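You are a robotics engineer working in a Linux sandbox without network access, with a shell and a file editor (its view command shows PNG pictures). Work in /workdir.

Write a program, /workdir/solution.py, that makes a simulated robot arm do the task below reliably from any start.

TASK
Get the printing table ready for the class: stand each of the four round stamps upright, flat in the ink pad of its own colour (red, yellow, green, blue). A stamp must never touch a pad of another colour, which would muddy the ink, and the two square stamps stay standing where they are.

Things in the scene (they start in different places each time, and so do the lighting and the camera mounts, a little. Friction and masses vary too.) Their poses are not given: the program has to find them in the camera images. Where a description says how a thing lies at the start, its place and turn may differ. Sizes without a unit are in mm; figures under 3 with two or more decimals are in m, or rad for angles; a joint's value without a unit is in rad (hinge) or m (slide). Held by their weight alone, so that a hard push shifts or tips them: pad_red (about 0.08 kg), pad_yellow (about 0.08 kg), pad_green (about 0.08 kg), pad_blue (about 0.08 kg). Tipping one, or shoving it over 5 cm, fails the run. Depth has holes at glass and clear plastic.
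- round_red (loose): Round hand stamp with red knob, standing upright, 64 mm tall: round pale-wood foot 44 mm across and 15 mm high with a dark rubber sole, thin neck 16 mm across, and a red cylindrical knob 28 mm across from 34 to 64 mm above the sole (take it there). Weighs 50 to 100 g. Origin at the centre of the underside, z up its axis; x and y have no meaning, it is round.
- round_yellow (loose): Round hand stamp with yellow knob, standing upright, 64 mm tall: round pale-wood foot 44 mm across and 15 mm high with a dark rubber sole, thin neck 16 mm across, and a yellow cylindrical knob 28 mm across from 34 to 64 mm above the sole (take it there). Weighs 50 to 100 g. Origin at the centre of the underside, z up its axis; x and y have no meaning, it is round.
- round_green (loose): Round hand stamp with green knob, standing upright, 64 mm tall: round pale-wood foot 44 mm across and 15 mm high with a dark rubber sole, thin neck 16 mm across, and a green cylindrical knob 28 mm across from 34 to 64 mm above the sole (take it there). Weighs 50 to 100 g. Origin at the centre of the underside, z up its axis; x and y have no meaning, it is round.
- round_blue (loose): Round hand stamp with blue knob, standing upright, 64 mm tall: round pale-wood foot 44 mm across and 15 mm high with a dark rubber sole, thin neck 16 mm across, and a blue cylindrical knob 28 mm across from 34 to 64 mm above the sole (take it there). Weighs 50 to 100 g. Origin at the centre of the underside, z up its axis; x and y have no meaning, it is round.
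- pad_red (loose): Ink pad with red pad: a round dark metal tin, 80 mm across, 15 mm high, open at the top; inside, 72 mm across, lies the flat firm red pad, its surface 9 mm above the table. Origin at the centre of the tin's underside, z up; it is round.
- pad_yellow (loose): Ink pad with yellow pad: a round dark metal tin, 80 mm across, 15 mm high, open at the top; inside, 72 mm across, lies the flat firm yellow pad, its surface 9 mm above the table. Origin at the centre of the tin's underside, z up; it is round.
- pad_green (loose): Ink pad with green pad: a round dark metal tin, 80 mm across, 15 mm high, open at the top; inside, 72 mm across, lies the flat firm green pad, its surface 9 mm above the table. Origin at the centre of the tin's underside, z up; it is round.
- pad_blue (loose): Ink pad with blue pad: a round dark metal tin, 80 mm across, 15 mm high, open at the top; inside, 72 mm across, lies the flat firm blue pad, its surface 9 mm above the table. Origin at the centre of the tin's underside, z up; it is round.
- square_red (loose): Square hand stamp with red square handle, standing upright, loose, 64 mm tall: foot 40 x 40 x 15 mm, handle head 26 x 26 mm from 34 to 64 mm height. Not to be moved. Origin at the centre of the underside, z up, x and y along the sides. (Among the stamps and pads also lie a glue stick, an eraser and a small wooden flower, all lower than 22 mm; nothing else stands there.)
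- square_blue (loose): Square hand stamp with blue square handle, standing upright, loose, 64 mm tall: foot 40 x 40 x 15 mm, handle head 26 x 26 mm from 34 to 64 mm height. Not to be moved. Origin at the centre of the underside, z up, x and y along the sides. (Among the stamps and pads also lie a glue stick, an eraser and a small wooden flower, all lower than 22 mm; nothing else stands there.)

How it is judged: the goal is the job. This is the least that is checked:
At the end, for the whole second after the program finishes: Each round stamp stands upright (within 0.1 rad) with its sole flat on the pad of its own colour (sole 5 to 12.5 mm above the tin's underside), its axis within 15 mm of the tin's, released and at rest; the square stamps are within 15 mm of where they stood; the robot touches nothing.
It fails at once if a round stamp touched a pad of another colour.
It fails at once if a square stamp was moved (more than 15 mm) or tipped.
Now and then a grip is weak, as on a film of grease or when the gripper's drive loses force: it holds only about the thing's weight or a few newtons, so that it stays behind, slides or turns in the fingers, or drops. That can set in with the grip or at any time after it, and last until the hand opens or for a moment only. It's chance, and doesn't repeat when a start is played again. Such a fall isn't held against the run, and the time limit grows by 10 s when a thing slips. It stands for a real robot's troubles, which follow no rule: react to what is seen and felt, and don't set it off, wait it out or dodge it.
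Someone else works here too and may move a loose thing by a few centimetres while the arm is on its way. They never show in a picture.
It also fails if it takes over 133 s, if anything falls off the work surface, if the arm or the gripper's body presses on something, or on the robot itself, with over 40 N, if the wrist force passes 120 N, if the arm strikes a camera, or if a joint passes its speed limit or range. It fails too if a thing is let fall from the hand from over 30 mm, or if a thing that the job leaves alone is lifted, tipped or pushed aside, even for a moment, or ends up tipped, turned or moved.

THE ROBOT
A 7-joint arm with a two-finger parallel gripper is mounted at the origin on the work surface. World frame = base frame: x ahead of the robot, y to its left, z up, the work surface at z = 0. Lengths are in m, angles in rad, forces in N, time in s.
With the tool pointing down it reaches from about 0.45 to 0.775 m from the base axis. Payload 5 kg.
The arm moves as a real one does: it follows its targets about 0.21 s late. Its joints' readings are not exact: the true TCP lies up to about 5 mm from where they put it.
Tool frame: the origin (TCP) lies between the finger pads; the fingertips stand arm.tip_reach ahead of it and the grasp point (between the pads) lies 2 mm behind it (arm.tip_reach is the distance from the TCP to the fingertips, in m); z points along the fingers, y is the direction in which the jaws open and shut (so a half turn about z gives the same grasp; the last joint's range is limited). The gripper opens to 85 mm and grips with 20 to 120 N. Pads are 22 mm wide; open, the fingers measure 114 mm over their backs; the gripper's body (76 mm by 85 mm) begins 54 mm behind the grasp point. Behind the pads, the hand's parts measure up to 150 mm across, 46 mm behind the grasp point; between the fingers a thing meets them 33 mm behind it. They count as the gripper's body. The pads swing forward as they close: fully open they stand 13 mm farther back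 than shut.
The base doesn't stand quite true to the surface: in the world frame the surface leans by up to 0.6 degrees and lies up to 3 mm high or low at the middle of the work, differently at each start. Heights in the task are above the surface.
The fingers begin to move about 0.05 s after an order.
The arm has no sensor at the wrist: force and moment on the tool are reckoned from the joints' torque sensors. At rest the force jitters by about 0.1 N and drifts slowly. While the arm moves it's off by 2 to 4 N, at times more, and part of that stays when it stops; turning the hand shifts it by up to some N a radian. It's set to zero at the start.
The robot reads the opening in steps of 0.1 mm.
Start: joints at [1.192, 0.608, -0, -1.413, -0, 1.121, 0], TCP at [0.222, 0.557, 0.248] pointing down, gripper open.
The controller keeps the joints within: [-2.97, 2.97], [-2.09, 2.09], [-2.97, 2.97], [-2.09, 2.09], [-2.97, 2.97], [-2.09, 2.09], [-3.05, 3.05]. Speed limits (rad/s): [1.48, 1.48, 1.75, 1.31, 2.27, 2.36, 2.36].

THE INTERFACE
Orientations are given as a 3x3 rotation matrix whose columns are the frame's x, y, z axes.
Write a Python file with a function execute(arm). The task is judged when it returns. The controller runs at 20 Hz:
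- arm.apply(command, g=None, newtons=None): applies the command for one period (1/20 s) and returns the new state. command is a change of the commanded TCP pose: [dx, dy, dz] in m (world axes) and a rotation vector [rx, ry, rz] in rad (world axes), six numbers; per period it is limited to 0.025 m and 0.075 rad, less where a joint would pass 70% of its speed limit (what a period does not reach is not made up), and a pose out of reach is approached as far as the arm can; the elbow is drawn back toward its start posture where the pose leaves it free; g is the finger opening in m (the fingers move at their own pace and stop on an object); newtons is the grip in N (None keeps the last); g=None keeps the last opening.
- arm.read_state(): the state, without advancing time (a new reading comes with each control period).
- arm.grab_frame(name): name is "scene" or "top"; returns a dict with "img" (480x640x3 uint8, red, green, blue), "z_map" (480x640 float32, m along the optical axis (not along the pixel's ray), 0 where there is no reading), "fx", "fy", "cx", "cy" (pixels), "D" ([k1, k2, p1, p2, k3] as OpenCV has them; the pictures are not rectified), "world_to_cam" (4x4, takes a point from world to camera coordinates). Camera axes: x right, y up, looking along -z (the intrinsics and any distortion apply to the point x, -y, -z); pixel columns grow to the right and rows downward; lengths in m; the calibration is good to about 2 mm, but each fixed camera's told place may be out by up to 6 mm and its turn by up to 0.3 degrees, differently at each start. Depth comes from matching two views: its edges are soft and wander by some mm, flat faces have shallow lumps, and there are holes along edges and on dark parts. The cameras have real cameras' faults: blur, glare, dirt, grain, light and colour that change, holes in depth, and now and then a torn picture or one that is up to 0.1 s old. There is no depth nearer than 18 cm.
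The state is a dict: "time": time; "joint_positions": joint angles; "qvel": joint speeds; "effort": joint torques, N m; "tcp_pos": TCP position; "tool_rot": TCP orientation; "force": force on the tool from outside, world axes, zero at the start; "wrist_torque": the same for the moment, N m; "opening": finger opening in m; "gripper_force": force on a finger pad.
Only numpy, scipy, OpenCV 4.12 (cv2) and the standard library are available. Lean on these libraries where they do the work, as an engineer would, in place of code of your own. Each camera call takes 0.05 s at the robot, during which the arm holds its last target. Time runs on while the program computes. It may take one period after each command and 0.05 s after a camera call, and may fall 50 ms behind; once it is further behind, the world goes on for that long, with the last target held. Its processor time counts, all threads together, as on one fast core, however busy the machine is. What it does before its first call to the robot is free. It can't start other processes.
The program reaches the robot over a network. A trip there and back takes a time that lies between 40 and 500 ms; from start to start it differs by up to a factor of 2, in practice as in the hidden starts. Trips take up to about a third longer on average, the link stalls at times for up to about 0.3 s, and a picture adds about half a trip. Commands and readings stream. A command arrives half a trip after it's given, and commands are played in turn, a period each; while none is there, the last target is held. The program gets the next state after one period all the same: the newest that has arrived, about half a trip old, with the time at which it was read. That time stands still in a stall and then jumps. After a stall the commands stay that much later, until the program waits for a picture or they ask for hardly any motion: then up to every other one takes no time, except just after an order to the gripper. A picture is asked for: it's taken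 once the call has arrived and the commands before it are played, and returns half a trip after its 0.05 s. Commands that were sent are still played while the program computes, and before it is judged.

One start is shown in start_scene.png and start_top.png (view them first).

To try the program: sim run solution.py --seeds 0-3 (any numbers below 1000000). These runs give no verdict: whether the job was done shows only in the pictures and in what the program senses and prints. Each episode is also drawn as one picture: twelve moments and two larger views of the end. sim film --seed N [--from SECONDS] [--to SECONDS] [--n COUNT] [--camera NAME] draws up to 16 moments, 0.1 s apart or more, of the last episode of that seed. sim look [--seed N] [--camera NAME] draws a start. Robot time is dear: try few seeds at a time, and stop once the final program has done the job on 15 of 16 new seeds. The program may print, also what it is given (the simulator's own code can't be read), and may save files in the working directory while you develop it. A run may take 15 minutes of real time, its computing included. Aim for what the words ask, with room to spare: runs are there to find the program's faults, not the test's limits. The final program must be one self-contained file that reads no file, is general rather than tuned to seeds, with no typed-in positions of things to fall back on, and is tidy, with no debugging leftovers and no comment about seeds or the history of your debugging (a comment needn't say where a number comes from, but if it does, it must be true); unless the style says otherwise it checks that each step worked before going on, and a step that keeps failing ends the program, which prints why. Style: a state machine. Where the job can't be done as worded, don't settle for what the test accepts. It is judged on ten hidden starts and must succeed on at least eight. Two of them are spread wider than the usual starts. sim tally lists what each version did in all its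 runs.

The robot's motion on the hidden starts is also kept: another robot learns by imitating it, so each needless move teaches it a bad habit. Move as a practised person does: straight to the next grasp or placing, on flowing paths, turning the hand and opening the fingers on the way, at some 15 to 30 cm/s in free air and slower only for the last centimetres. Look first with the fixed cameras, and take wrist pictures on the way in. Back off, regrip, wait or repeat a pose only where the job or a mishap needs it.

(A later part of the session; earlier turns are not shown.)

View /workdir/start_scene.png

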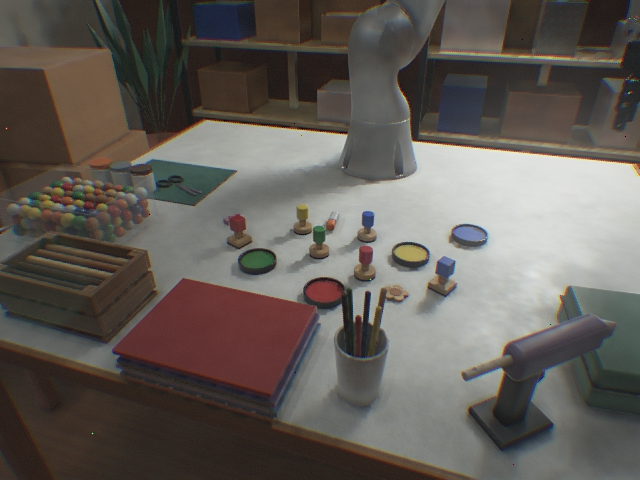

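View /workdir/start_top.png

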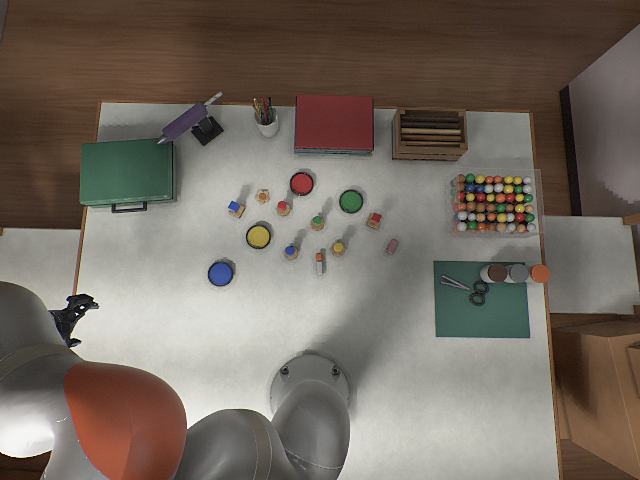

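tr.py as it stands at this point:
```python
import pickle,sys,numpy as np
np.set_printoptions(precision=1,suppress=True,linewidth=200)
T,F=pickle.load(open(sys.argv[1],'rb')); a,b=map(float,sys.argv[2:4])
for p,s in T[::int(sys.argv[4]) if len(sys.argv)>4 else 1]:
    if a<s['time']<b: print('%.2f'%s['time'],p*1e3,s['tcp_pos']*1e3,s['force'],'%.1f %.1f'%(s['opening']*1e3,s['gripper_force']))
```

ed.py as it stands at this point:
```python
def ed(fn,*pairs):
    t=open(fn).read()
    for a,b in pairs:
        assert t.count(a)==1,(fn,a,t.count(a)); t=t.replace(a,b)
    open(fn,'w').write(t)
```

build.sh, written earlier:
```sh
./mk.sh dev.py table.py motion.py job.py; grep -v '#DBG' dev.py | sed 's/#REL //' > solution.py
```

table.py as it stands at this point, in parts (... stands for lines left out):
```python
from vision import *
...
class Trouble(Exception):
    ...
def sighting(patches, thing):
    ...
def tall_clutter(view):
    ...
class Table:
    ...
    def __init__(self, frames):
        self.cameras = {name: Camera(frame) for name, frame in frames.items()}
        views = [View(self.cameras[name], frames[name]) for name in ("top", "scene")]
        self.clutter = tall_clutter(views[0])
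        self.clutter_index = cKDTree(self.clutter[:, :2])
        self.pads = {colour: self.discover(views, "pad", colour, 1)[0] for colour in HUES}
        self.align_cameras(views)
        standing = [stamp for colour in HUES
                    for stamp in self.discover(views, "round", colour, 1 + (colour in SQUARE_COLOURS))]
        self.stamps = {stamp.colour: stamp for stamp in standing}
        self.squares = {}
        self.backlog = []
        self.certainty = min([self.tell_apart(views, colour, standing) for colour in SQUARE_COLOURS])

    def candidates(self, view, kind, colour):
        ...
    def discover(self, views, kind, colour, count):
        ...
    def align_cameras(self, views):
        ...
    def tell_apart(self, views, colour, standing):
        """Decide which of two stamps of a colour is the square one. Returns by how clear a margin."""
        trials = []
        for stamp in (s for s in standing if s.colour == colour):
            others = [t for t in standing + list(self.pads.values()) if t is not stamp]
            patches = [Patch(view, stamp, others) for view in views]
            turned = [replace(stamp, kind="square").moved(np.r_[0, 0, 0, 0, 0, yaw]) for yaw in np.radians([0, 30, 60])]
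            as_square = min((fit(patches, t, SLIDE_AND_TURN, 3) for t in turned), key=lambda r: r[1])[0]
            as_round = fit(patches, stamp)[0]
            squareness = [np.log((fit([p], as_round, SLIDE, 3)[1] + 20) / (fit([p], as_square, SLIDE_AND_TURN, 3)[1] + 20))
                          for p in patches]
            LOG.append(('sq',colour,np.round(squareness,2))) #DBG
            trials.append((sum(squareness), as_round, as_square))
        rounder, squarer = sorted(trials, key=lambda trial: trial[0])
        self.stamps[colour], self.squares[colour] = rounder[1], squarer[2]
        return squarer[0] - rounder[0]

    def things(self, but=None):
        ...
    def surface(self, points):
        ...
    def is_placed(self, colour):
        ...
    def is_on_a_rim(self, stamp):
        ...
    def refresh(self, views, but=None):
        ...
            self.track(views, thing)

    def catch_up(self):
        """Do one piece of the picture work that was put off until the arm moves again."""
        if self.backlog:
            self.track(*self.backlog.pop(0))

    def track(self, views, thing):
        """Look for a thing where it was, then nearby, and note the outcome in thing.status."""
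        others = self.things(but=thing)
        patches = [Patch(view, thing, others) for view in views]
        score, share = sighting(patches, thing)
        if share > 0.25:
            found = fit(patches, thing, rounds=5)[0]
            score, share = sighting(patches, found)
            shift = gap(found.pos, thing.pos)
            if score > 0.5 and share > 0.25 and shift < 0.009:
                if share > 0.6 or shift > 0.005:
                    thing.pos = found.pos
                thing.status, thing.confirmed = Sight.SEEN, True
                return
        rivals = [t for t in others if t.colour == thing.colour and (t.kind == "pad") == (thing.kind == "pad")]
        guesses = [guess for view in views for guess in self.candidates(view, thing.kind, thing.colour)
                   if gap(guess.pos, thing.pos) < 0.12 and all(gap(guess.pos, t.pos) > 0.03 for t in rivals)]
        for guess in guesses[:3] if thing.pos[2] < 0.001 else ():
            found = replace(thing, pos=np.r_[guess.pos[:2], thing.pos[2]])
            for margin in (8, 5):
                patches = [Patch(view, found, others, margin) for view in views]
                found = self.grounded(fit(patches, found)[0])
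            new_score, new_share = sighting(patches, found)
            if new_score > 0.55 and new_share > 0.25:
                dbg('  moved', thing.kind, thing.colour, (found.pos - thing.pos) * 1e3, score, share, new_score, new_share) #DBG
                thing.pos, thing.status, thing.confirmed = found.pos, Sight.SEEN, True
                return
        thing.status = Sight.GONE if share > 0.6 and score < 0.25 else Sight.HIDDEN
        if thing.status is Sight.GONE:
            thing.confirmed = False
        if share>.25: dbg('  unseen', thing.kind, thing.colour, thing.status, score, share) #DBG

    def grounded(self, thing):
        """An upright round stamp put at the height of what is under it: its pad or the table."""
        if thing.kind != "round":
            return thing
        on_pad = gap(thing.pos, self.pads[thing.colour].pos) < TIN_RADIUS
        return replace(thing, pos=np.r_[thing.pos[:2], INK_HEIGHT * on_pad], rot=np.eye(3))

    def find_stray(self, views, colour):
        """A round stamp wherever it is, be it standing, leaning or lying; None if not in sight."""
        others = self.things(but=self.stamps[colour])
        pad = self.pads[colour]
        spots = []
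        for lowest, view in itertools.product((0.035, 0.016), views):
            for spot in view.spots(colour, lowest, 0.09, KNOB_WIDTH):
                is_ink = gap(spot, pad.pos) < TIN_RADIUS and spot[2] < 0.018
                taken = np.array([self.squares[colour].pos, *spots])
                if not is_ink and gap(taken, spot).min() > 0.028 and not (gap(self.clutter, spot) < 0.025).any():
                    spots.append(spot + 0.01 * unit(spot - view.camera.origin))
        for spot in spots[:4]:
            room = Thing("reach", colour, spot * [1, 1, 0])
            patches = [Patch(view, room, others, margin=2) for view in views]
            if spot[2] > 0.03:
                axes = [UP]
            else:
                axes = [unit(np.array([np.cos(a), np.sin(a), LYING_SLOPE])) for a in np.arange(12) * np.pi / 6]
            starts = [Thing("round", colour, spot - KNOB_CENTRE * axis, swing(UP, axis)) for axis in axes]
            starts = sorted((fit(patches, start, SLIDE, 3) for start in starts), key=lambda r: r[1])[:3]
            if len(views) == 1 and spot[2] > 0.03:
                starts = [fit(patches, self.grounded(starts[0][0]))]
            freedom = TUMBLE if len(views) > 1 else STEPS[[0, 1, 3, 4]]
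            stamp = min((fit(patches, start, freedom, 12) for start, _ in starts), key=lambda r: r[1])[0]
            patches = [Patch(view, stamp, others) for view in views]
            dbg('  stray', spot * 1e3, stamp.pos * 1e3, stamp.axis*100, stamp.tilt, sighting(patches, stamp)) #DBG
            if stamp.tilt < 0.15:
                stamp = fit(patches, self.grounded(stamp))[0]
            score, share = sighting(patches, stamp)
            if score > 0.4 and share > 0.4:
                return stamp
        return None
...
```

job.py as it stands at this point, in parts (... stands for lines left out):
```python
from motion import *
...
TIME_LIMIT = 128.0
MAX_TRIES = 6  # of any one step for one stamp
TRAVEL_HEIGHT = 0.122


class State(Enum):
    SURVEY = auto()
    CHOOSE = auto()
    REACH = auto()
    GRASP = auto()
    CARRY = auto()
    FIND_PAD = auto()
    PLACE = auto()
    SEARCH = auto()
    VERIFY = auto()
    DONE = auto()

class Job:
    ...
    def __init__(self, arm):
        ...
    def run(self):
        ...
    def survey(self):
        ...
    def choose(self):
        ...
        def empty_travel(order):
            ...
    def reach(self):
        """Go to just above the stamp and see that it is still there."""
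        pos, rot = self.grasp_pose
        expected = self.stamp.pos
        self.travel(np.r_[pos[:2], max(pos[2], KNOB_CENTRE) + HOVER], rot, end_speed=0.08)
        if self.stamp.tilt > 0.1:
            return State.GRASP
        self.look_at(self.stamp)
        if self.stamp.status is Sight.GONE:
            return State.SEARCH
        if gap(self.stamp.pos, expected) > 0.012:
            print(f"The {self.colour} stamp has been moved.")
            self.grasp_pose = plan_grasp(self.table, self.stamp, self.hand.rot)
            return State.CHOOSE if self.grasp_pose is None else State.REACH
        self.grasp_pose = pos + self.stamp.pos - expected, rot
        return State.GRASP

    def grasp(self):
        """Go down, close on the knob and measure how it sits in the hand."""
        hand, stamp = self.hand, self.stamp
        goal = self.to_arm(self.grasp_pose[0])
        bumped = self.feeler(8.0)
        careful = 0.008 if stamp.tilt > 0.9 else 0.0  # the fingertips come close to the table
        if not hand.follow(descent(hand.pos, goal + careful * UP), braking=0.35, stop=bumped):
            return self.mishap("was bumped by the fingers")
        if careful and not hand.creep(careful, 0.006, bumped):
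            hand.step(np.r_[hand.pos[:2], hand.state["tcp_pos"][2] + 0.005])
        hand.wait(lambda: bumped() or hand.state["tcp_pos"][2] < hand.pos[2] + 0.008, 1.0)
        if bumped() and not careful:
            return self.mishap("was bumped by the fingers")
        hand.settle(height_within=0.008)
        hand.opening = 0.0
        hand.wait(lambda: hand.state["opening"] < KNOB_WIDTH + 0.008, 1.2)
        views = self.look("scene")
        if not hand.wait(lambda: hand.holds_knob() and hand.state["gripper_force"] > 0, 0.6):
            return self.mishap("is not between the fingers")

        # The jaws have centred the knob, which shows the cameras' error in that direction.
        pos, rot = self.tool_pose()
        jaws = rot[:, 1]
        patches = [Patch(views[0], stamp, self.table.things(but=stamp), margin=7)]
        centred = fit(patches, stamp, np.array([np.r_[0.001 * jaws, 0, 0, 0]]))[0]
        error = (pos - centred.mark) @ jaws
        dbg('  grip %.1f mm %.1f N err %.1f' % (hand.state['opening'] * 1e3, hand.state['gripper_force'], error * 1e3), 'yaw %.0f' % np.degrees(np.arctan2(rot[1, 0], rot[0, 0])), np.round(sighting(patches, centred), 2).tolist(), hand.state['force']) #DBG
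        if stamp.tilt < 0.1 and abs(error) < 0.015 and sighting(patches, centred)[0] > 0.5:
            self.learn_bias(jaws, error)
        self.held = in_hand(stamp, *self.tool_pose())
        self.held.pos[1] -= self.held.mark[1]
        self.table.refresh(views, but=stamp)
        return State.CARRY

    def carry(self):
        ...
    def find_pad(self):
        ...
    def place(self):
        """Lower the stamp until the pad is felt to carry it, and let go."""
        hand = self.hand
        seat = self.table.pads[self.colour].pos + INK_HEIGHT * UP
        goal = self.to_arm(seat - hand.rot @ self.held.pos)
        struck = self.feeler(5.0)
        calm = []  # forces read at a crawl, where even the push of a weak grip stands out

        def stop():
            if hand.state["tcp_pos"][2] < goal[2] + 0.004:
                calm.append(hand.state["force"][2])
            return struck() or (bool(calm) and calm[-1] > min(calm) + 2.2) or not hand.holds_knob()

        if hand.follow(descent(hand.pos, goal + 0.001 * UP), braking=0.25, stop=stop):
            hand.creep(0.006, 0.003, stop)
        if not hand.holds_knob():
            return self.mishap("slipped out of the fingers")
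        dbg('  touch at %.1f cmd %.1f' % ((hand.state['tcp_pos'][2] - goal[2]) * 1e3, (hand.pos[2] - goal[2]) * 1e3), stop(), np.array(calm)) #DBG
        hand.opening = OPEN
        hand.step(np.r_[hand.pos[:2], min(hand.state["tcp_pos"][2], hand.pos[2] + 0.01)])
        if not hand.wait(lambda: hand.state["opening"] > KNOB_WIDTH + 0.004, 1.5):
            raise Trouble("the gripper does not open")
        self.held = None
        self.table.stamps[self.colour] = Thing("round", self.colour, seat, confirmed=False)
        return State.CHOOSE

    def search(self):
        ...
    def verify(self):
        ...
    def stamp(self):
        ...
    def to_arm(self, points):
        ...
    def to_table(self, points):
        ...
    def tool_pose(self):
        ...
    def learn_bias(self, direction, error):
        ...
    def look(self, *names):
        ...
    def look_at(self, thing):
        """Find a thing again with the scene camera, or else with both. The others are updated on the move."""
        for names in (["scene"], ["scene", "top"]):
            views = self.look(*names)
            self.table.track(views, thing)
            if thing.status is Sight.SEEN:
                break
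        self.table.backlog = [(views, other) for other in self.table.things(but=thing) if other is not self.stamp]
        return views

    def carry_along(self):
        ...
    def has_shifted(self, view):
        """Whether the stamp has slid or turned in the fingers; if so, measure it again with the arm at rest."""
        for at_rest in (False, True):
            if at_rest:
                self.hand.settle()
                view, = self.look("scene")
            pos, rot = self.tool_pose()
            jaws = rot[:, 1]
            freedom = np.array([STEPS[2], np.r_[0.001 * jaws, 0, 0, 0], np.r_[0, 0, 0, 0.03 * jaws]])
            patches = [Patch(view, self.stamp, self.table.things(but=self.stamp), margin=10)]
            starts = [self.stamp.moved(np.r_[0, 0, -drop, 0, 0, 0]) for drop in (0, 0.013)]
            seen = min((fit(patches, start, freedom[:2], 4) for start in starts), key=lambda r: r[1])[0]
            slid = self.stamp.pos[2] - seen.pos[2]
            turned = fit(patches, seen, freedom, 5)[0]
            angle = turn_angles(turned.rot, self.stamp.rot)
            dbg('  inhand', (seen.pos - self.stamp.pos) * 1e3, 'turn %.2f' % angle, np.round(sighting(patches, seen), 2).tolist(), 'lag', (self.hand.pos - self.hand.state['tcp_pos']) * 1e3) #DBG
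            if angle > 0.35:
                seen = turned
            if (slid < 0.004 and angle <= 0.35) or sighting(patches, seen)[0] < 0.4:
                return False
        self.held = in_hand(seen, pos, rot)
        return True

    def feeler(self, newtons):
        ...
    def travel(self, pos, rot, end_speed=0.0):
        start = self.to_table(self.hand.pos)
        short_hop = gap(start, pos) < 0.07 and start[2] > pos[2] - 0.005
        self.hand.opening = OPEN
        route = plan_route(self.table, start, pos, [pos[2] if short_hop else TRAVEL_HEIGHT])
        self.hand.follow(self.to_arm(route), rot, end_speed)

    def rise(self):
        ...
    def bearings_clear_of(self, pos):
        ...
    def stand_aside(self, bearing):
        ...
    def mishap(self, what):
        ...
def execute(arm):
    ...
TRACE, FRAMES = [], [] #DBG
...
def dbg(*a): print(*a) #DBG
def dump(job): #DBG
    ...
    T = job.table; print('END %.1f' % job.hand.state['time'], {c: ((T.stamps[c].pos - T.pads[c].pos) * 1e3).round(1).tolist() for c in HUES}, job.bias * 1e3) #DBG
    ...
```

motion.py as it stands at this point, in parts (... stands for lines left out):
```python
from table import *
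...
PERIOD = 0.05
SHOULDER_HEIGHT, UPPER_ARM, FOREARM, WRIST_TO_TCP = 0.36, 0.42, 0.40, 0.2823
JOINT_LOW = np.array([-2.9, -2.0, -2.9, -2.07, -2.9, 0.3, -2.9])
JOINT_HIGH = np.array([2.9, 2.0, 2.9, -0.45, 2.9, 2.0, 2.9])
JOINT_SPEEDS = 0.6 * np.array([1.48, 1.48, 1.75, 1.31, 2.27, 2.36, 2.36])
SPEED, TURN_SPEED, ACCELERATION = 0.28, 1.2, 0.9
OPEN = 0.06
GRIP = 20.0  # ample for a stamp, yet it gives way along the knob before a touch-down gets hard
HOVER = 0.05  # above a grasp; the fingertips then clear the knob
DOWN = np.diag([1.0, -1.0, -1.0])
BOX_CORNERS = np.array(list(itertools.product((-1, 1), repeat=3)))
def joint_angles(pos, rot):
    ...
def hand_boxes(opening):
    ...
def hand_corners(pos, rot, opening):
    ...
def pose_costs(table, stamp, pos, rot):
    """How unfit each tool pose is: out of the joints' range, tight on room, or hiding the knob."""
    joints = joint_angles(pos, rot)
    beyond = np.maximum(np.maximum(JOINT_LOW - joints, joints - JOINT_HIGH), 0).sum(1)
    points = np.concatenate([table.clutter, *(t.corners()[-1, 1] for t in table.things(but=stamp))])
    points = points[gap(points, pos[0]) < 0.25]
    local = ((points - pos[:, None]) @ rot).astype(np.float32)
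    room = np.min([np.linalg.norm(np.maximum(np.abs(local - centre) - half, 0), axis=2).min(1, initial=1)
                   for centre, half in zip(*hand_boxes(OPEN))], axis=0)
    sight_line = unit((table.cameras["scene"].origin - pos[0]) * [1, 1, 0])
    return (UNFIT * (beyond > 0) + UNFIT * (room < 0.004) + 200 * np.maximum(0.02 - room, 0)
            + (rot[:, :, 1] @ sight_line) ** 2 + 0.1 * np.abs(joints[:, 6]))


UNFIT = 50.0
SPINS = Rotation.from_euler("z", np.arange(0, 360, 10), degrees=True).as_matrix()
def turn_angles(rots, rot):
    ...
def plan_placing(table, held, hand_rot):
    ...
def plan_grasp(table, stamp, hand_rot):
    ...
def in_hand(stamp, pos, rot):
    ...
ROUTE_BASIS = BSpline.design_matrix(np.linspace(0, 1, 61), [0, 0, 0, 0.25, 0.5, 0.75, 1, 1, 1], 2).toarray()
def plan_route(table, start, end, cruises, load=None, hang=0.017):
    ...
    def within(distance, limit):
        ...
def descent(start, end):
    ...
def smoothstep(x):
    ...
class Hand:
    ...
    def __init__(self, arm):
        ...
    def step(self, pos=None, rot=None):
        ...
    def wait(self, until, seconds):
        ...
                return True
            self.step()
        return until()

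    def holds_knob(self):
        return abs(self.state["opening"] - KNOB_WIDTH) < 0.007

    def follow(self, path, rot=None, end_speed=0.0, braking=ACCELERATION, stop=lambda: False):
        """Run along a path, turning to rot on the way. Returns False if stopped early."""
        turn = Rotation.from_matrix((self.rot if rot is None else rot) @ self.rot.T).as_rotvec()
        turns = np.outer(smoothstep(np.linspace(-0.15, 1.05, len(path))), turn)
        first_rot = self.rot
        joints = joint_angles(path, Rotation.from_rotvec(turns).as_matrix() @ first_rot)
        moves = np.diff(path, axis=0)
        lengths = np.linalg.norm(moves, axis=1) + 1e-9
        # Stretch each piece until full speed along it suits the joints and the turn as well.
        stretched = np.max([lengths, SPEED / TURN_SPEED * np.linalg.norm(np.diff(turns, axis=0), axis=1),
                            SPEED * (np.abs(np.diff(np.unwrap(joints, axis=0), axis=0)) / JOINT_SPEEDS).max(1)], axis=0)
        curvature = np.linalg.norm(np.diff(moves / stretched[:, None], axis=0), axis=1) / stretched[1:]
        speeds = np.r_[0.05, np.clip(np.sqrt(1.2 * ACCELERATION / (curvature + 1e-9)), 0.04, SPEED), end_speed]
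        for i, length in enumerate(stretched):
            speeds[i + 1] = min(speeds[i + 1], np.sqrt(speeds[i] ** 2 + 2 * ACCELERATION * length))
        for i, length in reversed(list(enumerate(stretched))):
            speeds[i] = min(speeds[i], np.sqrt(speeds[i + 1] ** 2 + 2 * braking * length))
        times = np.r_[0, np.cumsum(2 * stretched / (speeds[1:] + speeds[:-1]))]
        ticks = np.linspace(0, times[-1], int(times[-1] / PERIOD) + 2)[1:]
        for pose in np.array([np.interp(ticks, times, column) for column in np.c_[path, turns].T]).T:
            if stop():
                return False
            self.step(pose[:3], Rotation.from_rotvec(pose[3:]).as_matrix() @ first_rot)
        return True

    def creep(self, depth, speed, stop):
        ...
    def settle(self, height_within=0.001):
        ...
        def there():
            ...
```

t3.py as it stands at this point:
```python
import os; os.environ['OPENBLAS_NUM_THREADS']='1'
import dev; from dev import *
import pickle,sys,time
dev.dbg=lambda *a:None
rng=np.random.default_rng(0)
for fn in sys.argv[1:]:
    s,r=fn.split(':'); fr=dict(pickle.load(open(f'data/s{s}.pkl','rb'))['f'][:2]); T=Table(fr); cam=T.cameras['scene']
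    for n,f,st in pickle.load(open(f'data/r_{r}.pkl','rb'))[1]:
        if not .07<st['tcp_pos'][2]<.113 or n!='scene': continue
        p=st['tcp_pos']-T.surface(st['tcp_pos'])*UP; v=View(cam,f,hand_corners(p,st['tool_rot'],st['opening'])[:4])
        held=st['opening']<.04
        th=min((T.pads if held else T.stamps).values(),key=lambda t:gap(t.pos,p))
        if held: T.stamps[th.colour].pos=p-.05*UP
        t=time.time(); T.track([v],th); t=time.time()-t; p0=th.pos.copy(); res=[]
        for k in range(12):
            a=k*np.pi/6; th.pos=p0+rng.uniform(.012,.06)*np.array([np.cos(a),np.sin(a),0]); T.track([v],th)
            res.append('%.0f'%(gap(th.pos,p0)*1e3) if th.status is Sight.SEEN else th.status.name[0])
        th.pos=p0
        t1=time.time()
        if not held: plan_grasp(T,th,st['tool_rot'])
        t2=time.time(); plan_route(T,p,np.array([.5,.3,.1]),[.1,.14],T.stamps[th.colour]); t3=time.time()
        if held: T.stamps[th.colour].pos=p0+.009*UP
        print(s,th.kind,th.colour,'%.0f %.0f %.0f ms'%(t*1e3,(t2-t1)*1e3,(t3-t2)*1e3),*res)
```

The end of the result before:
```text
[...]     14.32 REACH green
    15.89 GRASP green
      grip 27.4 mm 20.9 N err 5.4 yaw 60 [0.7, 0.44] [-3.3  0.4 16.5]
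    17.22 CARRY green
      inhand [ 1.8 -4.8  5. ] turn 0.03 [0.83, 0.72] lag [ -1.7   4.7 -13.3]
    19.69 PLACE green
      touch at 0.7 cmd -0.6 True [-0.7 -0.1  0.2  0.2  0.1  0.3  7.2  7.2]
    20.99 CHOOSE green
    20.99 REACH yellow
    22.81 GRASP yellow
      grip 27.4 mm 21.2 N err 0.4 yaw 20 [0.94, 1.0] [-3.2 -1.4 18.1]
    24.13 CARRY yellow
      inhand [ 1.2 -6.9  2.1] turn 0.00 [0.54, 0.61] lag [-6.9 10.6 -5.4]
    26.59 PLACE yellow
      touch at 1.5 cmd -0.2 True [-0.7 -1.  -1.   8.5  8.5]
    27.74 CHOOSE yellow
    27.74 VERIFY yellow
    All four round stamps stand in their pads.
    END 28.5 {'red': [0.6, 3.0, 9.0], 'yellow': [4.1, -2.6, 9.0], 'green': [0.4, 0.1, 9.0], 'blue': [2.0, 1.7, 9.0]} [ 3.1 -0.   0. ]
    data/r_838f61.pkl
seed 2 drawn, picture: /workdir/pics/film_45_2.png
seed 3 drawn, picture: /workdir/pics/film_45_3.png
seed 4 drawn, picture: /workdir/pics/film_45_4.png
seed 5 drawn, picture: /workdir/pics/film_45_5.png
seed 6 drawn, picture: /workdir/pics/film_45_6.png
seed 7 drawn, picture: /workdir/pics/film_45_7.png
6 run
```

```bash
cd /workdir; cat > t4.py <<'E'
import os; os.environ['OPENBLAS_NUM_THREADS']='1'
import dev; from dev import *
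import pickle,sys,time
dev.dbg=lambda *a:None
tiles=[]
for fn in sys.argv[1:]:
    s,r=fn.split(':'); fr=dict(pickle.load(open(f'data/s{s}.pkl','rb'))['f'][:2]); T=Table(fr); cam=T.cameras['scene']
    TR,F=pickle.load(open(f'data/r_{r}.pkl','rb')); print('seed',s)
    rel=[b[1] for a,b in zip(TR,TR[1:]) if a[1]['opening']<.029<b[1]['opening']]
    last=View(cam,[f for n,f,st in F if n=='scene'][-1]); row=[]
    for n,f,st in F:
        if st['tcp_pos'][2]>.07: continue
        p=st['tcp_pos']-T.surface(st['tcp_pos'])*UP; v=View(cam,f,hand_corners(p,st['tool_rot'],st['opening'])[:4])
        th=min(T.stamps.values(),key=lambda t:gap(t.pos,p)); th.pos=p*[1,1,0]; g=fit([Patch(v,th,T.things(th),margin=7)],th)[0]
        print(' grasp',p[:2]*1e3,(g.pos-p)[:2]*1e3,end='')
        q=[x for x in rel if x['time']>st['time']][0]['tcp_pos']; th.pos=np.r_[q[:2],.009]; g=fit([Patch(last,th,T.things(th))],th)[0]
        print('   place',q[:2]*1e3,(g.pos-q)[:2]*1e3,' vs pad',(g.pos-T.pads[th.colour].pos)[:2]*1e3)
        row.append(cv2.resize(cv2.getRectSubPix(np.clip(last.rgb*170,0,255).astype(np.uint8),(56,56),tuple(cam.project(q-.03*UP)))[...,::-1],None,fx=4,fy=4))
    tiles.append(np.hstack(row[:4]))
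cv2.imwrite('v0.png',np.vstack([np.hstack(tiles[i:i+2]) for i in range(0,8,2)]))
E
echo 0:283e94 1:1448f6 2:45643a 3:4d8c3a 4:233e90 5:887d33 6:d64128 7:838f61 > runs.txt; python3 t4.py $(cat runs.txt); python3 tr.py data/r_4d8c3a.pkl 23 25
```

View /workdir/v0.png

```text
seed 0
 grasp [433.9  10.1] [ 0.1 -1.3]   place [461.7 188.7] [-0.4 -1.4]  vs pad [-0.9 -0.9]
 grasp [501.   98.2] [-0.5 -3.1]   place [569.9 -49.4] [ 0.  -0.4]  vs pad [-0.4  1.4]
 grasp [ 469.9 -260.4] [-8.8 -0.9]   place [596.2  65.3] [-3.7 -2.5]  vs pad [-2.  -2.1]
 grasp [681.2 225. ] [-1.9 -5.2]   place [691.8  -1.4] [-4.4 -2.1]  vs pad [-1.   0.2]
seed 1
 grasp [537.8 307.4] [-0.5 -0.6]   place [636.5 -18.2] [0.  3.7]  vs pad [-0.4  4.5]
 grasp [ 519.  -255.7] [-2.4  6. ]   place [ 427.3 -190. ] [-1.6  6.4]  vs pad [-1.1  3.9]
 grasp [ 421.5 -300.6] [-5.5  6.6]   place [ 637.5 -263.4] [-5.6  5.3]  vs pad [-1.4  1.8]
 grasp [535.   27.5] [-5.6  1.9]   place [411.3 249. ] [-3.8  2.2]  vs pad [ 2.9 -2.5]
seed 2
 grasp [434.9 252.6] [-1.6 -3.6]   place [439.6 157.6] [ 2.6 -0.3]  vs pad [1.6 1.7]
 grasp [563.6 -19.9] [-0.7 -0.4]   place [677.6 -21.3] [1.6 1.5]  vs pad [1.1 2.8]
 grasp [568.3 127.2] [-0.2 -1.5]   place [ 461.5 -234.3] [2.4 5.2]  vs pad [1.5 6.6]
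 grasp [ 395.7 -169.2] [-0.1  2.4]   place [ 433.4 -345.2] [-0.9  2.8]  vs pad [-0.5  4.2]
seed 3
 grasp [482.3 203.9] [ 1.1 -4.4]   place [665.  -57.6] [ 3.3 -1.7]  vs pad [2.8 1.3]
 grasp [647.2  46.7] [ 0.6 -2.9]   place [441.8  71.2] [ 0.1 -1.6]  vs pad [-1.7  1.2]
 grasp [610.9 197.9] [-0.5 -3.9]   place [496.5 -65.1] [ 1.1 -1.5]  vs pad [-0.3  2. ]
 grasp [ 543.  -215.8] [-0.  -1.9]   place [ 484.  -217.3] [18.5 -5.2]  vs pad [100.9  -1.2]
seed 4
 grasp [650.4 287.4] [-1.2 -4.5]   place [658.5 -66.3] [0.4 0.2]  vs pad [-0.2  3.5]
 grasp [545.2 139.4] [ 0.3 -3.4]   place [468.3 -36.9] [ 0.9 -0.3]  vs pad [-0.6  2.3]
 grasp [584.9  41.5] [ 0.1 -2.8]   place [ 397.1 -159.2] [1.7 0.9]  vs pad [1.  2.8]
 grasp [ 562.8 -283.8] [-9.7 -1.8]   place [ 612.4 -177.3] [-3.8  2.3]  vs pad [-3.3  4.7]
seed 5
 grasp [426.5 114.8] [ 0.3 -3.9]   place [642.5 -28.1] [ 2.1 -0.2]  vs pad [1.  2.5]
 grasp [544.6  29.4] [-0.3 -2.2]   place [392.3 291.6] [ 1.5 -4.5]  vs pad [-1.3 -2.3]
 grasp [547.2 139.1] [ 0.  -3.8]   place [507.1 -67.7] [ 0.5 -0.6]  vs pad [-0.5  1.3]
 grasp [ 530.9 -156.6] [-2.8 -0.2]   place [ 560.2 -333.8] [-1.5  2.4]  vs pad [-0.3  3.9]
seed 6
 grasp [651.3 247.7] [-0.2 -4.4]   place [ 674.1 -175.3] [0.7 0.4]  vs pad [-0.   3.2]
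 grasp [587.6   9.4] [-3.  -3.2]   place [ 444.7 -249.7] [-0.5  1. ]  vs pad [-0.8  3.5]
 grasp [514.2   3.6] [ 0.  -3.3]   place [508.8 102. ] [ 0.6 -2.1]  vs pad [ 1.3 -0. ]
 grasp [626.4 105.3] [ 0.5 -3.3]   place [464.  205.5] [ 1.7 -2.6]  vs pad [ 2.2 -1.1]
seed 7
 grasp [557.7 -52.5] [-1.5  1.2]   place [661.   75.4] [1.4 2.5]  vs pad [2.1 2. ]
 grasp [543.3  69.9] [-1.  -1.2]   place [ 641.3 -205.7] [0.  2.8]  vs pad [0.  2.2]
 grasp [ 450.9 -150.7] [-6.4  2.3]   place [449.4 194.7] [-1.6  0.3]  vs pad [-0.1  0.4]
 grasp [427.7 -82.6] [-3.4  0.2]   place [467.9 364.3] [ 1.2 -2.7]  vs pad [ 4.2 -1.6]
23.38 [ 542.8 -215.8   53. ] [ 542.9 -215.8   48.9] [ 1.7 -1.6 -0.5] 27.8 6.0
23.43 [ 542.6 -215.8   58.3] [ 542.9 -215.8   48.8] [ 1.6 -1.6 -0.6] 27.8 6.0
23.48 [ 542.1 -215.8   66. ] [ 542.9 -215.8   48.9] [ 1.6 -1.4 -2.2] 27.8 5.8
23.52 [ 540.6 -215.8   75.9] [ 542.8 -215.8   49.2] [ 1.3 -1.4 -2.5] 27.8 5.8
23.57 [ 537.7 -215.9   86.3] [ 542.8 -215.8   50.7] [ 1.2 -1.8 -3. ] 27.8 5.6
23.62 [ 533.5 -216.    93.8] [ 542.7 -215.7   53.1] [ 1.9 -1.3 -3.5] 27.8 5.2
23.68 [ 528.3 -216.1   98.5] [ 542.3 -215.7   57.7] [ 1.1 -1.  -3.3] 27.8 4.5
23.73 [ 522.1 -216.2  100.7] [ 541.7 -215.7   62.3] [ 1.1 -0.7 -2.7] 27.8 3.8
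23.78 [ 514.2 -216.4  100.9] [ 540.4 -215.8   70. ] [ 0.2 -1.2 -2. ] 27.7 4.5
23.83 [ 504.2 -216.6  100.8] [ 538.3 -216.    77. ] [ 0.7 -1.2 -0.2] 27.3 5.6
23.88 [ 491.9 -216.9  100.7] [ 535.3 -216.1   83.3] [ 0.7 -1.8  0.1] 21.3 0.0
23.93 [ 478.6 -217.2  100.5] [ 531.2 -216.2   88.5] [ 1.7 -1.1 -0.1] 13.2 0.0
23.98 [ 478.6 -217.2  103.4] [ 525.9 -216.4   92.4] [ 1.8 -1.3 -0.4] 5.1 0.0
24.02 [ 478.6 -217.2  107.8] [ 520.3 -216.5   94.7] [ 2.1 -1.2 -0.1] 0.4 0.0
24.07 [ 478.6 -217.2  113.1] [ 513.7 -216.7   96.4] [ 2.7 -2.  -0.9] 0.0 0.0
24.13 [ 478.6 -217.2  117.1] [ 502.3 -217.1   98.5] [-0.6 -0.9 -2.7] 4.7 0.0
24.18 [ 478.6 -217.2  119.3] [ 495.4 -217.2  100.4] [-2.4 -1.6 -1.8] 12.1 0.0
24.23 [ 478.6 -217.2  120.2] [ 490.9 -217.3  102.4] [-2.2 -1.4 -1.7] 18.3 0.0
24.27 [ 478.6 -217.2  120.2] [ 487.  -217.3  105.4] [-1.3 -0.6 -1.5] 25.8 0.0
24.33 [ 478.6 -217.2  120.2] [ 484.  -217.3  109.2] [-1.1 -0.2 -1.1] 34.6 0.0
24.38 [ 478.6 -217.2  120.2] [ 482.3 -217.3  112.1] [-0.6 -0.5 -0.5] 42.0 0.0
24.43 [ 478.6 -217.2  120.2] [ 481.1 -217.3  114.5] [-0.2 -1.1 -0.9] 49.5 0.0
24.46 [ 478.6 -217.2  120.2] [ 480.7 -217.3  115.5] [ 0.1 -1.6 -1.1] 53.2 0.0
24.53 [ 478.6 -217.2  120.2] [ 479.8 -217.2  117.5] [ 0.5 -2.  -1.5] 59.8 0.0
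```

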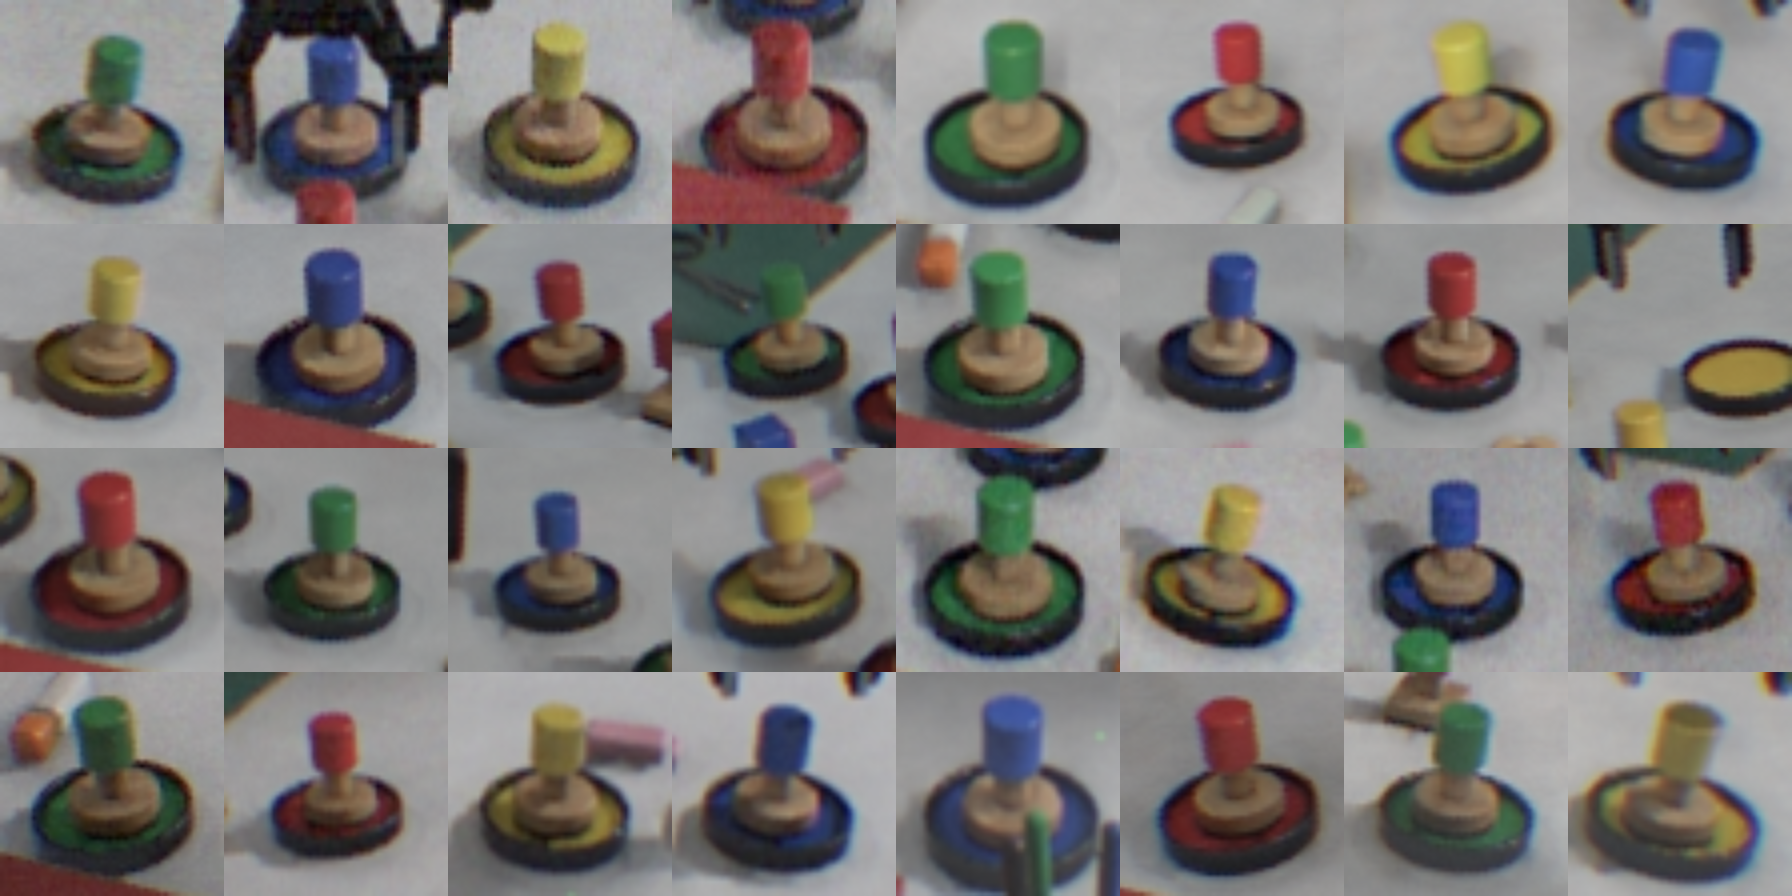

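```bash
cd /workdir; python3 - <<'E'
from ed import ed
t=open('table.py').read()
a=t.index('    def track('); b=t.index('    def grounded(')
t=t[:a]+'''    def track(self, views, thing):
        """Look for a thing where it was, then nearby, and note the outcome in thing.status."""
        others = self.things(but=thing)
        patches = [Patch(view, thing, others) for view in views]
        score, share = sighting(patches, thing)
        found = fit(patches, thing, rounds=4)[0] if share > 0.3 else thing
        if score < 0.75 or share < 0.1 or gap(found.pos, thing.pos) > 0.0025 or thing is self.next_up:
            match = self.best_match(views, thing, others, include_old=share > 0.3)
            if match is not None:
                if gap(match[0].pos, thing.pos) > .006: dbg('  moved', thing.kind, thing.colour, (match[0].pos - thing.pos) * 1e3, np.round([score, share, *match[1:]], 2).tolist()) #DBG
                found, score, share = match
        if score > 0.45 and share > 0.2:
            if share > 0.6 or gap(found.pos, thing.pos) > 0.006:
                thing.pos = found.pos
            thing.status, thing.confirmed = Sight.SEEN, True
        elif score < 0.25 and share > 0.6:
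            thing.status, thing.confirmed = Sight.GONE, False
        else:
            thing.status = Sight.HIDDEN
        if share > .25 and thing.status is not Sight.SEEN: dbg('  unseen', thing.kind, thing.colour, thing.status, score, share) #DBG

    def best_match(self, views, thing, others, include_old):
        """The pose near a thing's last one that the views bear out best, with its sighting; or None."""
        guesses = [thing] if include_old else []
        if thing.pos[2] < 0.001:
            rivals = [t for t in others if t.colour == thing.colour and (t.kind == "pad") == (thing.kind == "pad")]
            for view in views:
                for guess in self.candidates(view, thing.kind, thing.colour):
                    if (gap(guess.pos, thing.pos) < 0.12 and all(gap(guess.pos, t.pos) > 0.03 for t in rivals)
                            and all(gap(guess.pos, g.pos) > 0.008 for g in guesses)):
                        guesses.append(replace(thing, pos=guess.pos))
        matches = []
        for guess in guesses[:3]:
            # A stamp's stacked parts can fool a fit along the line of sight, so try several starts.
            patches = [Patch(view, guess, others, margin=8) for view in views]
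            along = unit((guess.pos - views[0].camera.origin) * [1, 1, 0])
            offsets = (0,) if thing.kind == "pad" else (0, -0.012, 0.012)
            found = best_fit(patches, [replace(guess, pos=guess.pos + d * along) for d in offsets], rounds=4)
            patches = [Patch(view, found, others) for view in views]
            found = fit(patches, found, rounds=4)[0]
            score, share = sighting(patches, found)
            if score > 0.45 and share > (0.25 if include_old else 0.6):
                matches.append((found, score, share))
        if len(matches) > 1 and gap(matches[0][0].pos, matches[1][0].pos) < 0.03:
            between = replace(thing, pos=(matches[0][0].pos + matches[1][0].pos) / 2)
            patches = [Patch(view, between, others, margin=10) for view in views]
            return min(matches[:2], key=lambda match: fit(patches, match[0], rounds=2)[1])
        return max(matches, key=lambda match: match[1], default=None)

'''+t[b:]
open('table.py','w').write(t)
ed('table.py',
("        self.backlog = []\n","        self.backlog = []\n"),
(" or thing is self.next_up:"," or closely:"),("def track(self, views, thing):","def track(self, views, thing, closely=False):"),
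('''                taken = np.array([self.squares[colour].pos, *spots])
                if not is_ink and gap(taken, spot).min() > 0.028 and not (gap(self.clutter, spot) < 0.025).any():
''','''                taken = np.array([*self.clutter, *(square.pos for square in self.squares.values()), *spots])
                if not is_ink and gap(taken, spot).min() > 0.028:
'''),
("min((fit(patches, t, SLIDE_AND_TURN, 3) for t in turned), key=lambda r: r[1])[0]","best_fit(patches, turned, SLIDE_AND_TURN, 3)"),
("min((fit(patches, start, freedom, 12) for start, _ in starts), key=lambda r: r[1])[0]","best_fit(patches, [start for start, _ in starts], freedom, 12)"),
)
open('vision.py','a').write('''

def best_fit(patches, starts, freedom=SLIDE, rounds=8):
    return min((fit(patches, start, freedom, rounds) for start in starts), key=lambda result: result[1])[0]
''')
ed('job.py',
("self.table.track(views, thing)","self.table.track(views, thing, closely=True)"),
("min((fit(patches, start, freedom[:2], 4) for start in starts), key=lambda r: r[1])[0]","best_fit(patches, starts, freedom[:2], 4)"),
('''        """Go down, close on the knob and measure how it sits in the hand."""
''','''        """Bring the open fingers down beside the knob."""
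'''),
("    def grasp(self):","    def lower(self):"),
("            return State.GRASP\n","            return State.LOWER\n"),("rot\n        return State.GRASP\n","rot\n        return State.LOWER\n"),
("    GRASP = auto()\n","    LOWER = auto()\n    GRASP = auto()\n"),
('''        hand.opening = 0.0
''','''        return State.GRASP

    def grasp(self):
        """Close on the knob, feel that the grip is firm and measure how the stamp sits in the hand."""
        hand, stamp = self.hand, self.stamp
        hand.opening = 0.0
'''),
('''        if not hand.wait(lambda: hand.holds_knob() and hand.state["gripper_force"] > 0, 0.6):
            return self.mishap("is not between the fingers")
''','''        firm = hand.wait(lambda: hand.state["gripper_force"] > GRIP / 2, 0.2)
        if not hand.holds_knob():
            return self.mishap("is not between the fingers")
        if not firm:
            print(f"The grip on the {self.colour} stamp is weak; gripping again.")
            hand.release()
            return State.GRASP
'''),
('''        hand.opening = OPEN
        hand.step(np.r_[hand.pos[:2], min(hand.state["tcp_pos"][2], hand.pos[2] + 0.01)])
        if not hand.wait(lambda: hand.state["opening"] > KNOB_WIDTH + 0.004, 1.5):
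            raise Trouble("the gripper does not open")
''','''        hand.release()
'''),
('''        hand.wait(lambda: hand.state["opening"] < KNOB_WIDTH + 0.008, 1.2)
''','''        hand.wait(lambda: False, 0.2)
        hand.wait(lambda: hand.state["opening"] < KNOB_WIDTH + 0.008, 1.2)
'''),
)
ed('motion.py',('''    def follow(''','''    def release(self):
        """Stop pressing down, open, and wait until the fingers are off the knob."""
        self.opening = OPEN
        self.step(np.r_[self.pos[:2], min(self.state["tcp_pos"][2], self.pos[2] + 0.02)])
        if not self.wait(lambda: self.state["opening"] > KNOB_WIDTH + 0.004, 1.5):
            raise Trouble("the gripper does not open")

    def follow('''))
E
sed -i 's/T.track(\[v\],th)/T.track([v],th,True)/g' t3.py
bash build.sh; python3 t3.py $(cat runs.txt)
sed 's/+ (rot\[:, :, 1\] @ sight_line) \*\* 2/+ 5 * (rot[:, :, 0] @ unit(pos[0])) ** 2/' dev.py > devx.py; sim run devx.py --seeds 8-10 > o.txt; grep -v "inhand\|touch\|CHOOSE\|LOWER\|PLACE\|CARRY\|GRASP" o.txt
```

```text
0 pad green 15 0 6 ms 0 0 0 0 0 0 0 6 0 0 0 0
0 round blue 40 4 6 ms 0 0 0 0 0 0 0 0 0 0 0 0
0 pad blue 16 0 7 ms 0 2 0 0 0 0 0 0 0 0 0 0
0 round yellow 35 4 6 ms 0 0 0 0 0 0 0 0 2 0 0 0
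0 pad yellow 18 0 6 ms 0 0 0 0 0 0 0 0 6 0 0 0
0 pad yellow 14 0 6 ms 3 0 0 0 1 0 0 0 9 0 0 0
0 round red 34 7 6 ms 0 0 0 0 0 0 0 0 0 0 0 0
0 pad red 12 0 6 ms 1 0 0 0 0 0 0 0 0 0 0 0
1 round green 39 5 6 ms 1 1 1 1 1 1 1 1 1 1 1 1
1 pad green 17 0 6 ms 0 0 0 0 0 0 0 1 0 0 0 0
1 round red 41 4 7 ms 0 0 0 0 0 0 0 0 0 0 0 0
1 pad red 16 0 6 ms 0 0 0 0 0 0 0 0 0 0 0 0
1 round yellow 40 6 7 ms 0 0 0 0 0 0 0 0 0 0 0 0
1 pad yellow 19 0 7 ms 0 0 0 0 0 0 4 0 0 0 0 0
1 round blue 33 3 7 ms 0 0 0 0 0 0 0 0 0 0 0 0
1 pad blue 37 0 6 ms 0 0 0 0 0 0 0 0 0 0 0 0
2 round yellow 39 3 6 ms 1 1 1 1 1 1 1 1 1 1 1 1
2 pad yellow 14 0 6 ms 4 0 0 0 2 0 0 0 0 0 0 0
2 round blue 35 6 7 ms 0 10 0 0 0 1 0 0 0 0 0 4
2 pad blue 14 0 7 ms 0 0 0 0 0 0 0 0 0 0 0 0
2 round red 95 3 8 ms 0 0 0 0 0 0 0 0 2 0 0 0
2 pad red 33 0 7 ms 0 0 0 0 0 0 0 0 0 2 0 0
2 round green 47 4 7 ms 0 0 0 0 0 0 0 0 1 0 0 0
2 pad green 19 0 7 ms 0 0 0 0 0 0 0 0 0 0 0 0
2 round green 38 4 6 ms G 0 G 0 G G G 5 0 G G G
3 round green 88 5 6 ms 0 0 2 0 0 0 0 0 0 0 0 0
3 pad green 14 0 7 ms 0 0 0 0 0 0 0 0 0 8 0 0
3 round blue 38 5 6 ms 0 2 3 0 0 0 0 0 0 4 0 0
3 pad blue 29 0 7 ms 0 10 0 4 0 0 0 0 0 0 1 0
3 round red 75 4 6 ms 5 0 0 0 0 0 0 3 0 0 0 4
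3 pad red 14 0 6 ms 0 6 2 0 0 0 0 0 0 0 5 1
3 round yellow 38 4 7 ms 4 0 0 0 7 0 0 1 0 4 0 6
4 round red 37 7 6 ms 0 0 0 0 0 0 0 0 0 0 0 1
4 pad red 17 0 7 ms 0 0 1 0 0 0 0 0 1 0 0 0
4 round green 43 3 6 ms 1 0 0 0 0 0 0 0 0 0 0 0
4 pad green 16 0 7 ms 4 0 0 0 0 1 0 0 0 0 6 0
4 round blue 39 4 6 ms 0 0 0 0 0 0 0 0 0 0 0 0
4 pad blue 31 0 7 ms 2 10 1 0 0 0 0 0 0 0 0 4
4 round yellow 40 6 6 ms 0 0 0 0 0 0 0 0 0 0 0 0
4 pad yellow 16 0 7 ms 0 0 0 0 1 0 0 0 0 0 0 0
5 pad green 20 0 6 ms 0 0 0 0 0 0 1 0 0 0 1 0
5 round yellow 37 3 6 ms 0 0 0 0 0 0 0 0 0 0 0 5
5 pad yellow 17 0 5 ms 0 0 1 0 0 0 7 0 0 0 0 0
5 round blue 43 3 6 ms 1 1 1 1 1 1 1 1 1 1 1 1
5 pad blue 16 0 6 ms 5 0 0 0 0 0 0 0 1 1 0 0
5 round red 37 5 6 ms 0 0 0 0 0 0 0 0 0 0 0 0
5 pad red 18 0 7 ms 0 0 0 0 0 0 0 0 0 0 0 0
5 round red 43 7 6 ms 2 2 12 8 G 2 10 6 1 G 9 G
6 pad green 21 0 7 ms 0 0 0 0 0 0 0 0 0 0 0 0
6 round red 54 4 6 ms 0 1 0 0 0 0 0 0 0 0 0 8
6 pad red 33 0 7 ms 0 0 0 5 0 0 0 0 0 0 0 1
6 round yellow 42 3 6 ms 2 4 0 0 0 5 0 0 0 0 8 0
6 pad yellow 14 0 6 ms 11 0 0 9 0 0 0 0 0 0 1 0
6 round blue 37 4 7 ms 0 0 0 0 0 0 0 0 0 0 0 0
6 pad blue 43 0 6 ms 1 4 1 1 1 0 1 1 0 0 1 1
6 round blue 32 3 6 ms G 0 G G 7 11 13 5 G G G G
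7 pad blue 34 0 6 ms 0 0 0 0 0 0 0 0 0 0 0 0
7 round red 41 5 6 ms 0 0 0 0 0 0 0 1 0 0 0 5
7 pad red 16 0 6 ms 0 1 0 1 0 0 0 0 0 0 0 0
7 round green 35 3 7 ms 0 0 0 0 0 0 0 0 0 0 0 2
7 pad green 15 0 7 ms 0 0 0 1 0 0 0 0 2 4 0 6
7 round yellow 36 4 8 ms 0 0 0 0 0 0 0 0 4 0 0 0
7 pad yellow 17 0 6 ms 0 0 0 0 0 0 1 0 0 0 1 0
seed 8: ran (32.13 s, 1.37 s of it while the program computed)
  peaks (forces smoothed over 0.04 s; joint_speed as a share of its limit): {'wrist_N': 26.07, 'joint_speed': 0.53}; upsets: ['round_red was moved 16 mm at 3.6 s']
  printed:
    0.00 SURVEY None
      cert 0.53 [-3.4 -2.9  0. ]
    0.00 REACH yellow
      moved round red [ 9.2 12.3  0. ] [0.33, 1.0, 0.99, 1.0]
      grip 27.4 mm 20.9 N err 1.5 yaw 90 [1.0, 0.04] [0.7 0.5 8.8]
    8.22 REACH blue
      grip 27.4 mm 20.9 N err 3.2 yaw 120 [0.38, 0.11] [ 4.  -1.3  8. ]
    16.02 REACH red
      grip 27.4 mm 20.7 N err 1.0 yaw 90 [0.99, 0.06] [1.1 0.2 6.2]
    23.12 REACH green
      grip 27.4 mm 21.1 N err 0.4 yaw 90 [0.0, 0.0] [-1.  -0.2 12.5]
    29.93 VERIFY green
    All four round stamps stand in their pads.
    END 30.7 {'red': [1.1, 3.0, 9.0], 'yellow': [-1.5, -0.7, 9.0], 'green': [-0.6, -0.4, 9.0], 'blue': [2.0, 1.8, 9.0]} [1.2 0.  0. ]
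    data/r_60c342.pkl
seed 9: ran (35.06 s, 1.73 s of it while the program computed)
  peaks (forces smoothed over 0.04 s; joint_speed as a share of its limit): {'wrist_N': 38.0, 'joint_speed': 0.58}; upsets: ['round_red was moved 22 mm at 3.0 s']
  printed:
    0.00 SURVEY None
      cert 0.40 [10.  -0.6  0. ]
    0.00 REACH red
      moved round red [-18.8 -10.5   0. ] [0.33, 0.93, 0.99, 0.82]
    The red stamp has been moved.
    3.59 REACH red
      grip 27.5 mm 20.5 N err 1.7 yaw 100 [0.0, 0.0] [-3.7  0.8 10.7]
    The red stamp slipped out of the fingers.
    6.20 SEARCH red
      stray [564.3  96.8  53.5] [560.8  93.1   0.2] [ 4.5  7.7 99.6] 0.08874453615478617 (0.9917187310290718, 1.0)
    6.94 REACH red
      grip 27.5 mm 20.5 N err 3.4 yaw 100 [0.0, 0.0] [-3.   1.6 11. ]
    13.03 REACH yellow
      grip 27.5 mm 20.5 N err 3.3 yaw 70 [0.49, 0.43] [-2.6  0.6  9.4]
    20.04 REACH green
      unseen pad yellow Sight.HIDDEN 0.3554861822502554 0.29042904290429045
      grip 27.4 mm 20.9 N err 1.4 yaw 100 [0.0, 0.0] [-1.9  0.7  5.9]
      unseen pad yellow Sight.HIDDEN 0.2683279461219236 0.2887788778877888
      unseen pad yellow Sight.HIDDEN 0.393504270228277 0.2887788778877888
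    27.16 REACH blue
      grip 27.5 mm 20.9 N err 4.6 yaw 90 [1.0, 0.06] [-4.2  0.3 15.1]
      unseen pad yellow Sight.HIDDEN 0.44479925000573317 0.29372937293729373
      unseen pad yellow Sight.HIDDEN 0.4091742689335876 0.2871287128712871
    32.94 VERIFY blue
      unseen pad yellow Sight.HIDDEN 0.38657389849118606 0.29207920792079206
    All four round stamps stand in their pads.
    END 33.6 {'red': [-2.7, 2.4, 9.0], 'yellow': [0.4, -1.8, 9.0], 'green': [-3.4, -0.2, 9.0], 'blue': [-1.9, -0.4, 9.0]} [ 2.7 -0.   0. ]
    data/r_1ff7be.pkl
seed 10: ran (28.67 s, 1.42 s of it while the program computed)
  peaks (forces smoothed over 0.04 s; joint_speed as a share of its limit): {'wrist_N': 37.62, 'joint_speed': 0.56}
  printed:
    0.00 SURVEY None
      cert 0.53 [-5.6 -7.   0. ]
    0.00 REACH red
      grip 27.4 mm 20.8 N err 2.1 yaw 110 [0.0, 0.0] [-2.7 -2.9 14.3]
    7.28 REACH green
      grip 27.5 mm 20.4 N err 1.1 yaw 90 [0.8, 0.07] [-3.4 -0.9  8.2]
    13.43 REACH yellow
      grip 27.5 mm 20.4 N err 4.9 yaw 70 [0.52, 0.48] [-3.3  0.8 10.5]
    20.48 REACH blue
      grip 27.4 mm 21.0 N err 1.0 yaw 100 [0.0, 0.0] [-4.3 -2.1 17. ]
    26.44 VERIFY blue
    All four round stamps stand in their pads.
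    END 27.2 {'red': [0.7, 2.8, 9.0], 'yellow': [2.5, -1.6, 9.0], 'green': [1.2, 4.1, 9.0], 'blue': [1.6, 2.6, 9.0]} [ 2.2 -1.4  0. ]
    data/r_5334a5.pkl
seed 8 drawn, picture: /workdir/pics/film_48_8.png
seed 9 drawn, picture: /workdir/pics/film_48_9.png
seed 10 drawn, picture: /workdir/pics/film_48_10.png
3 run
```

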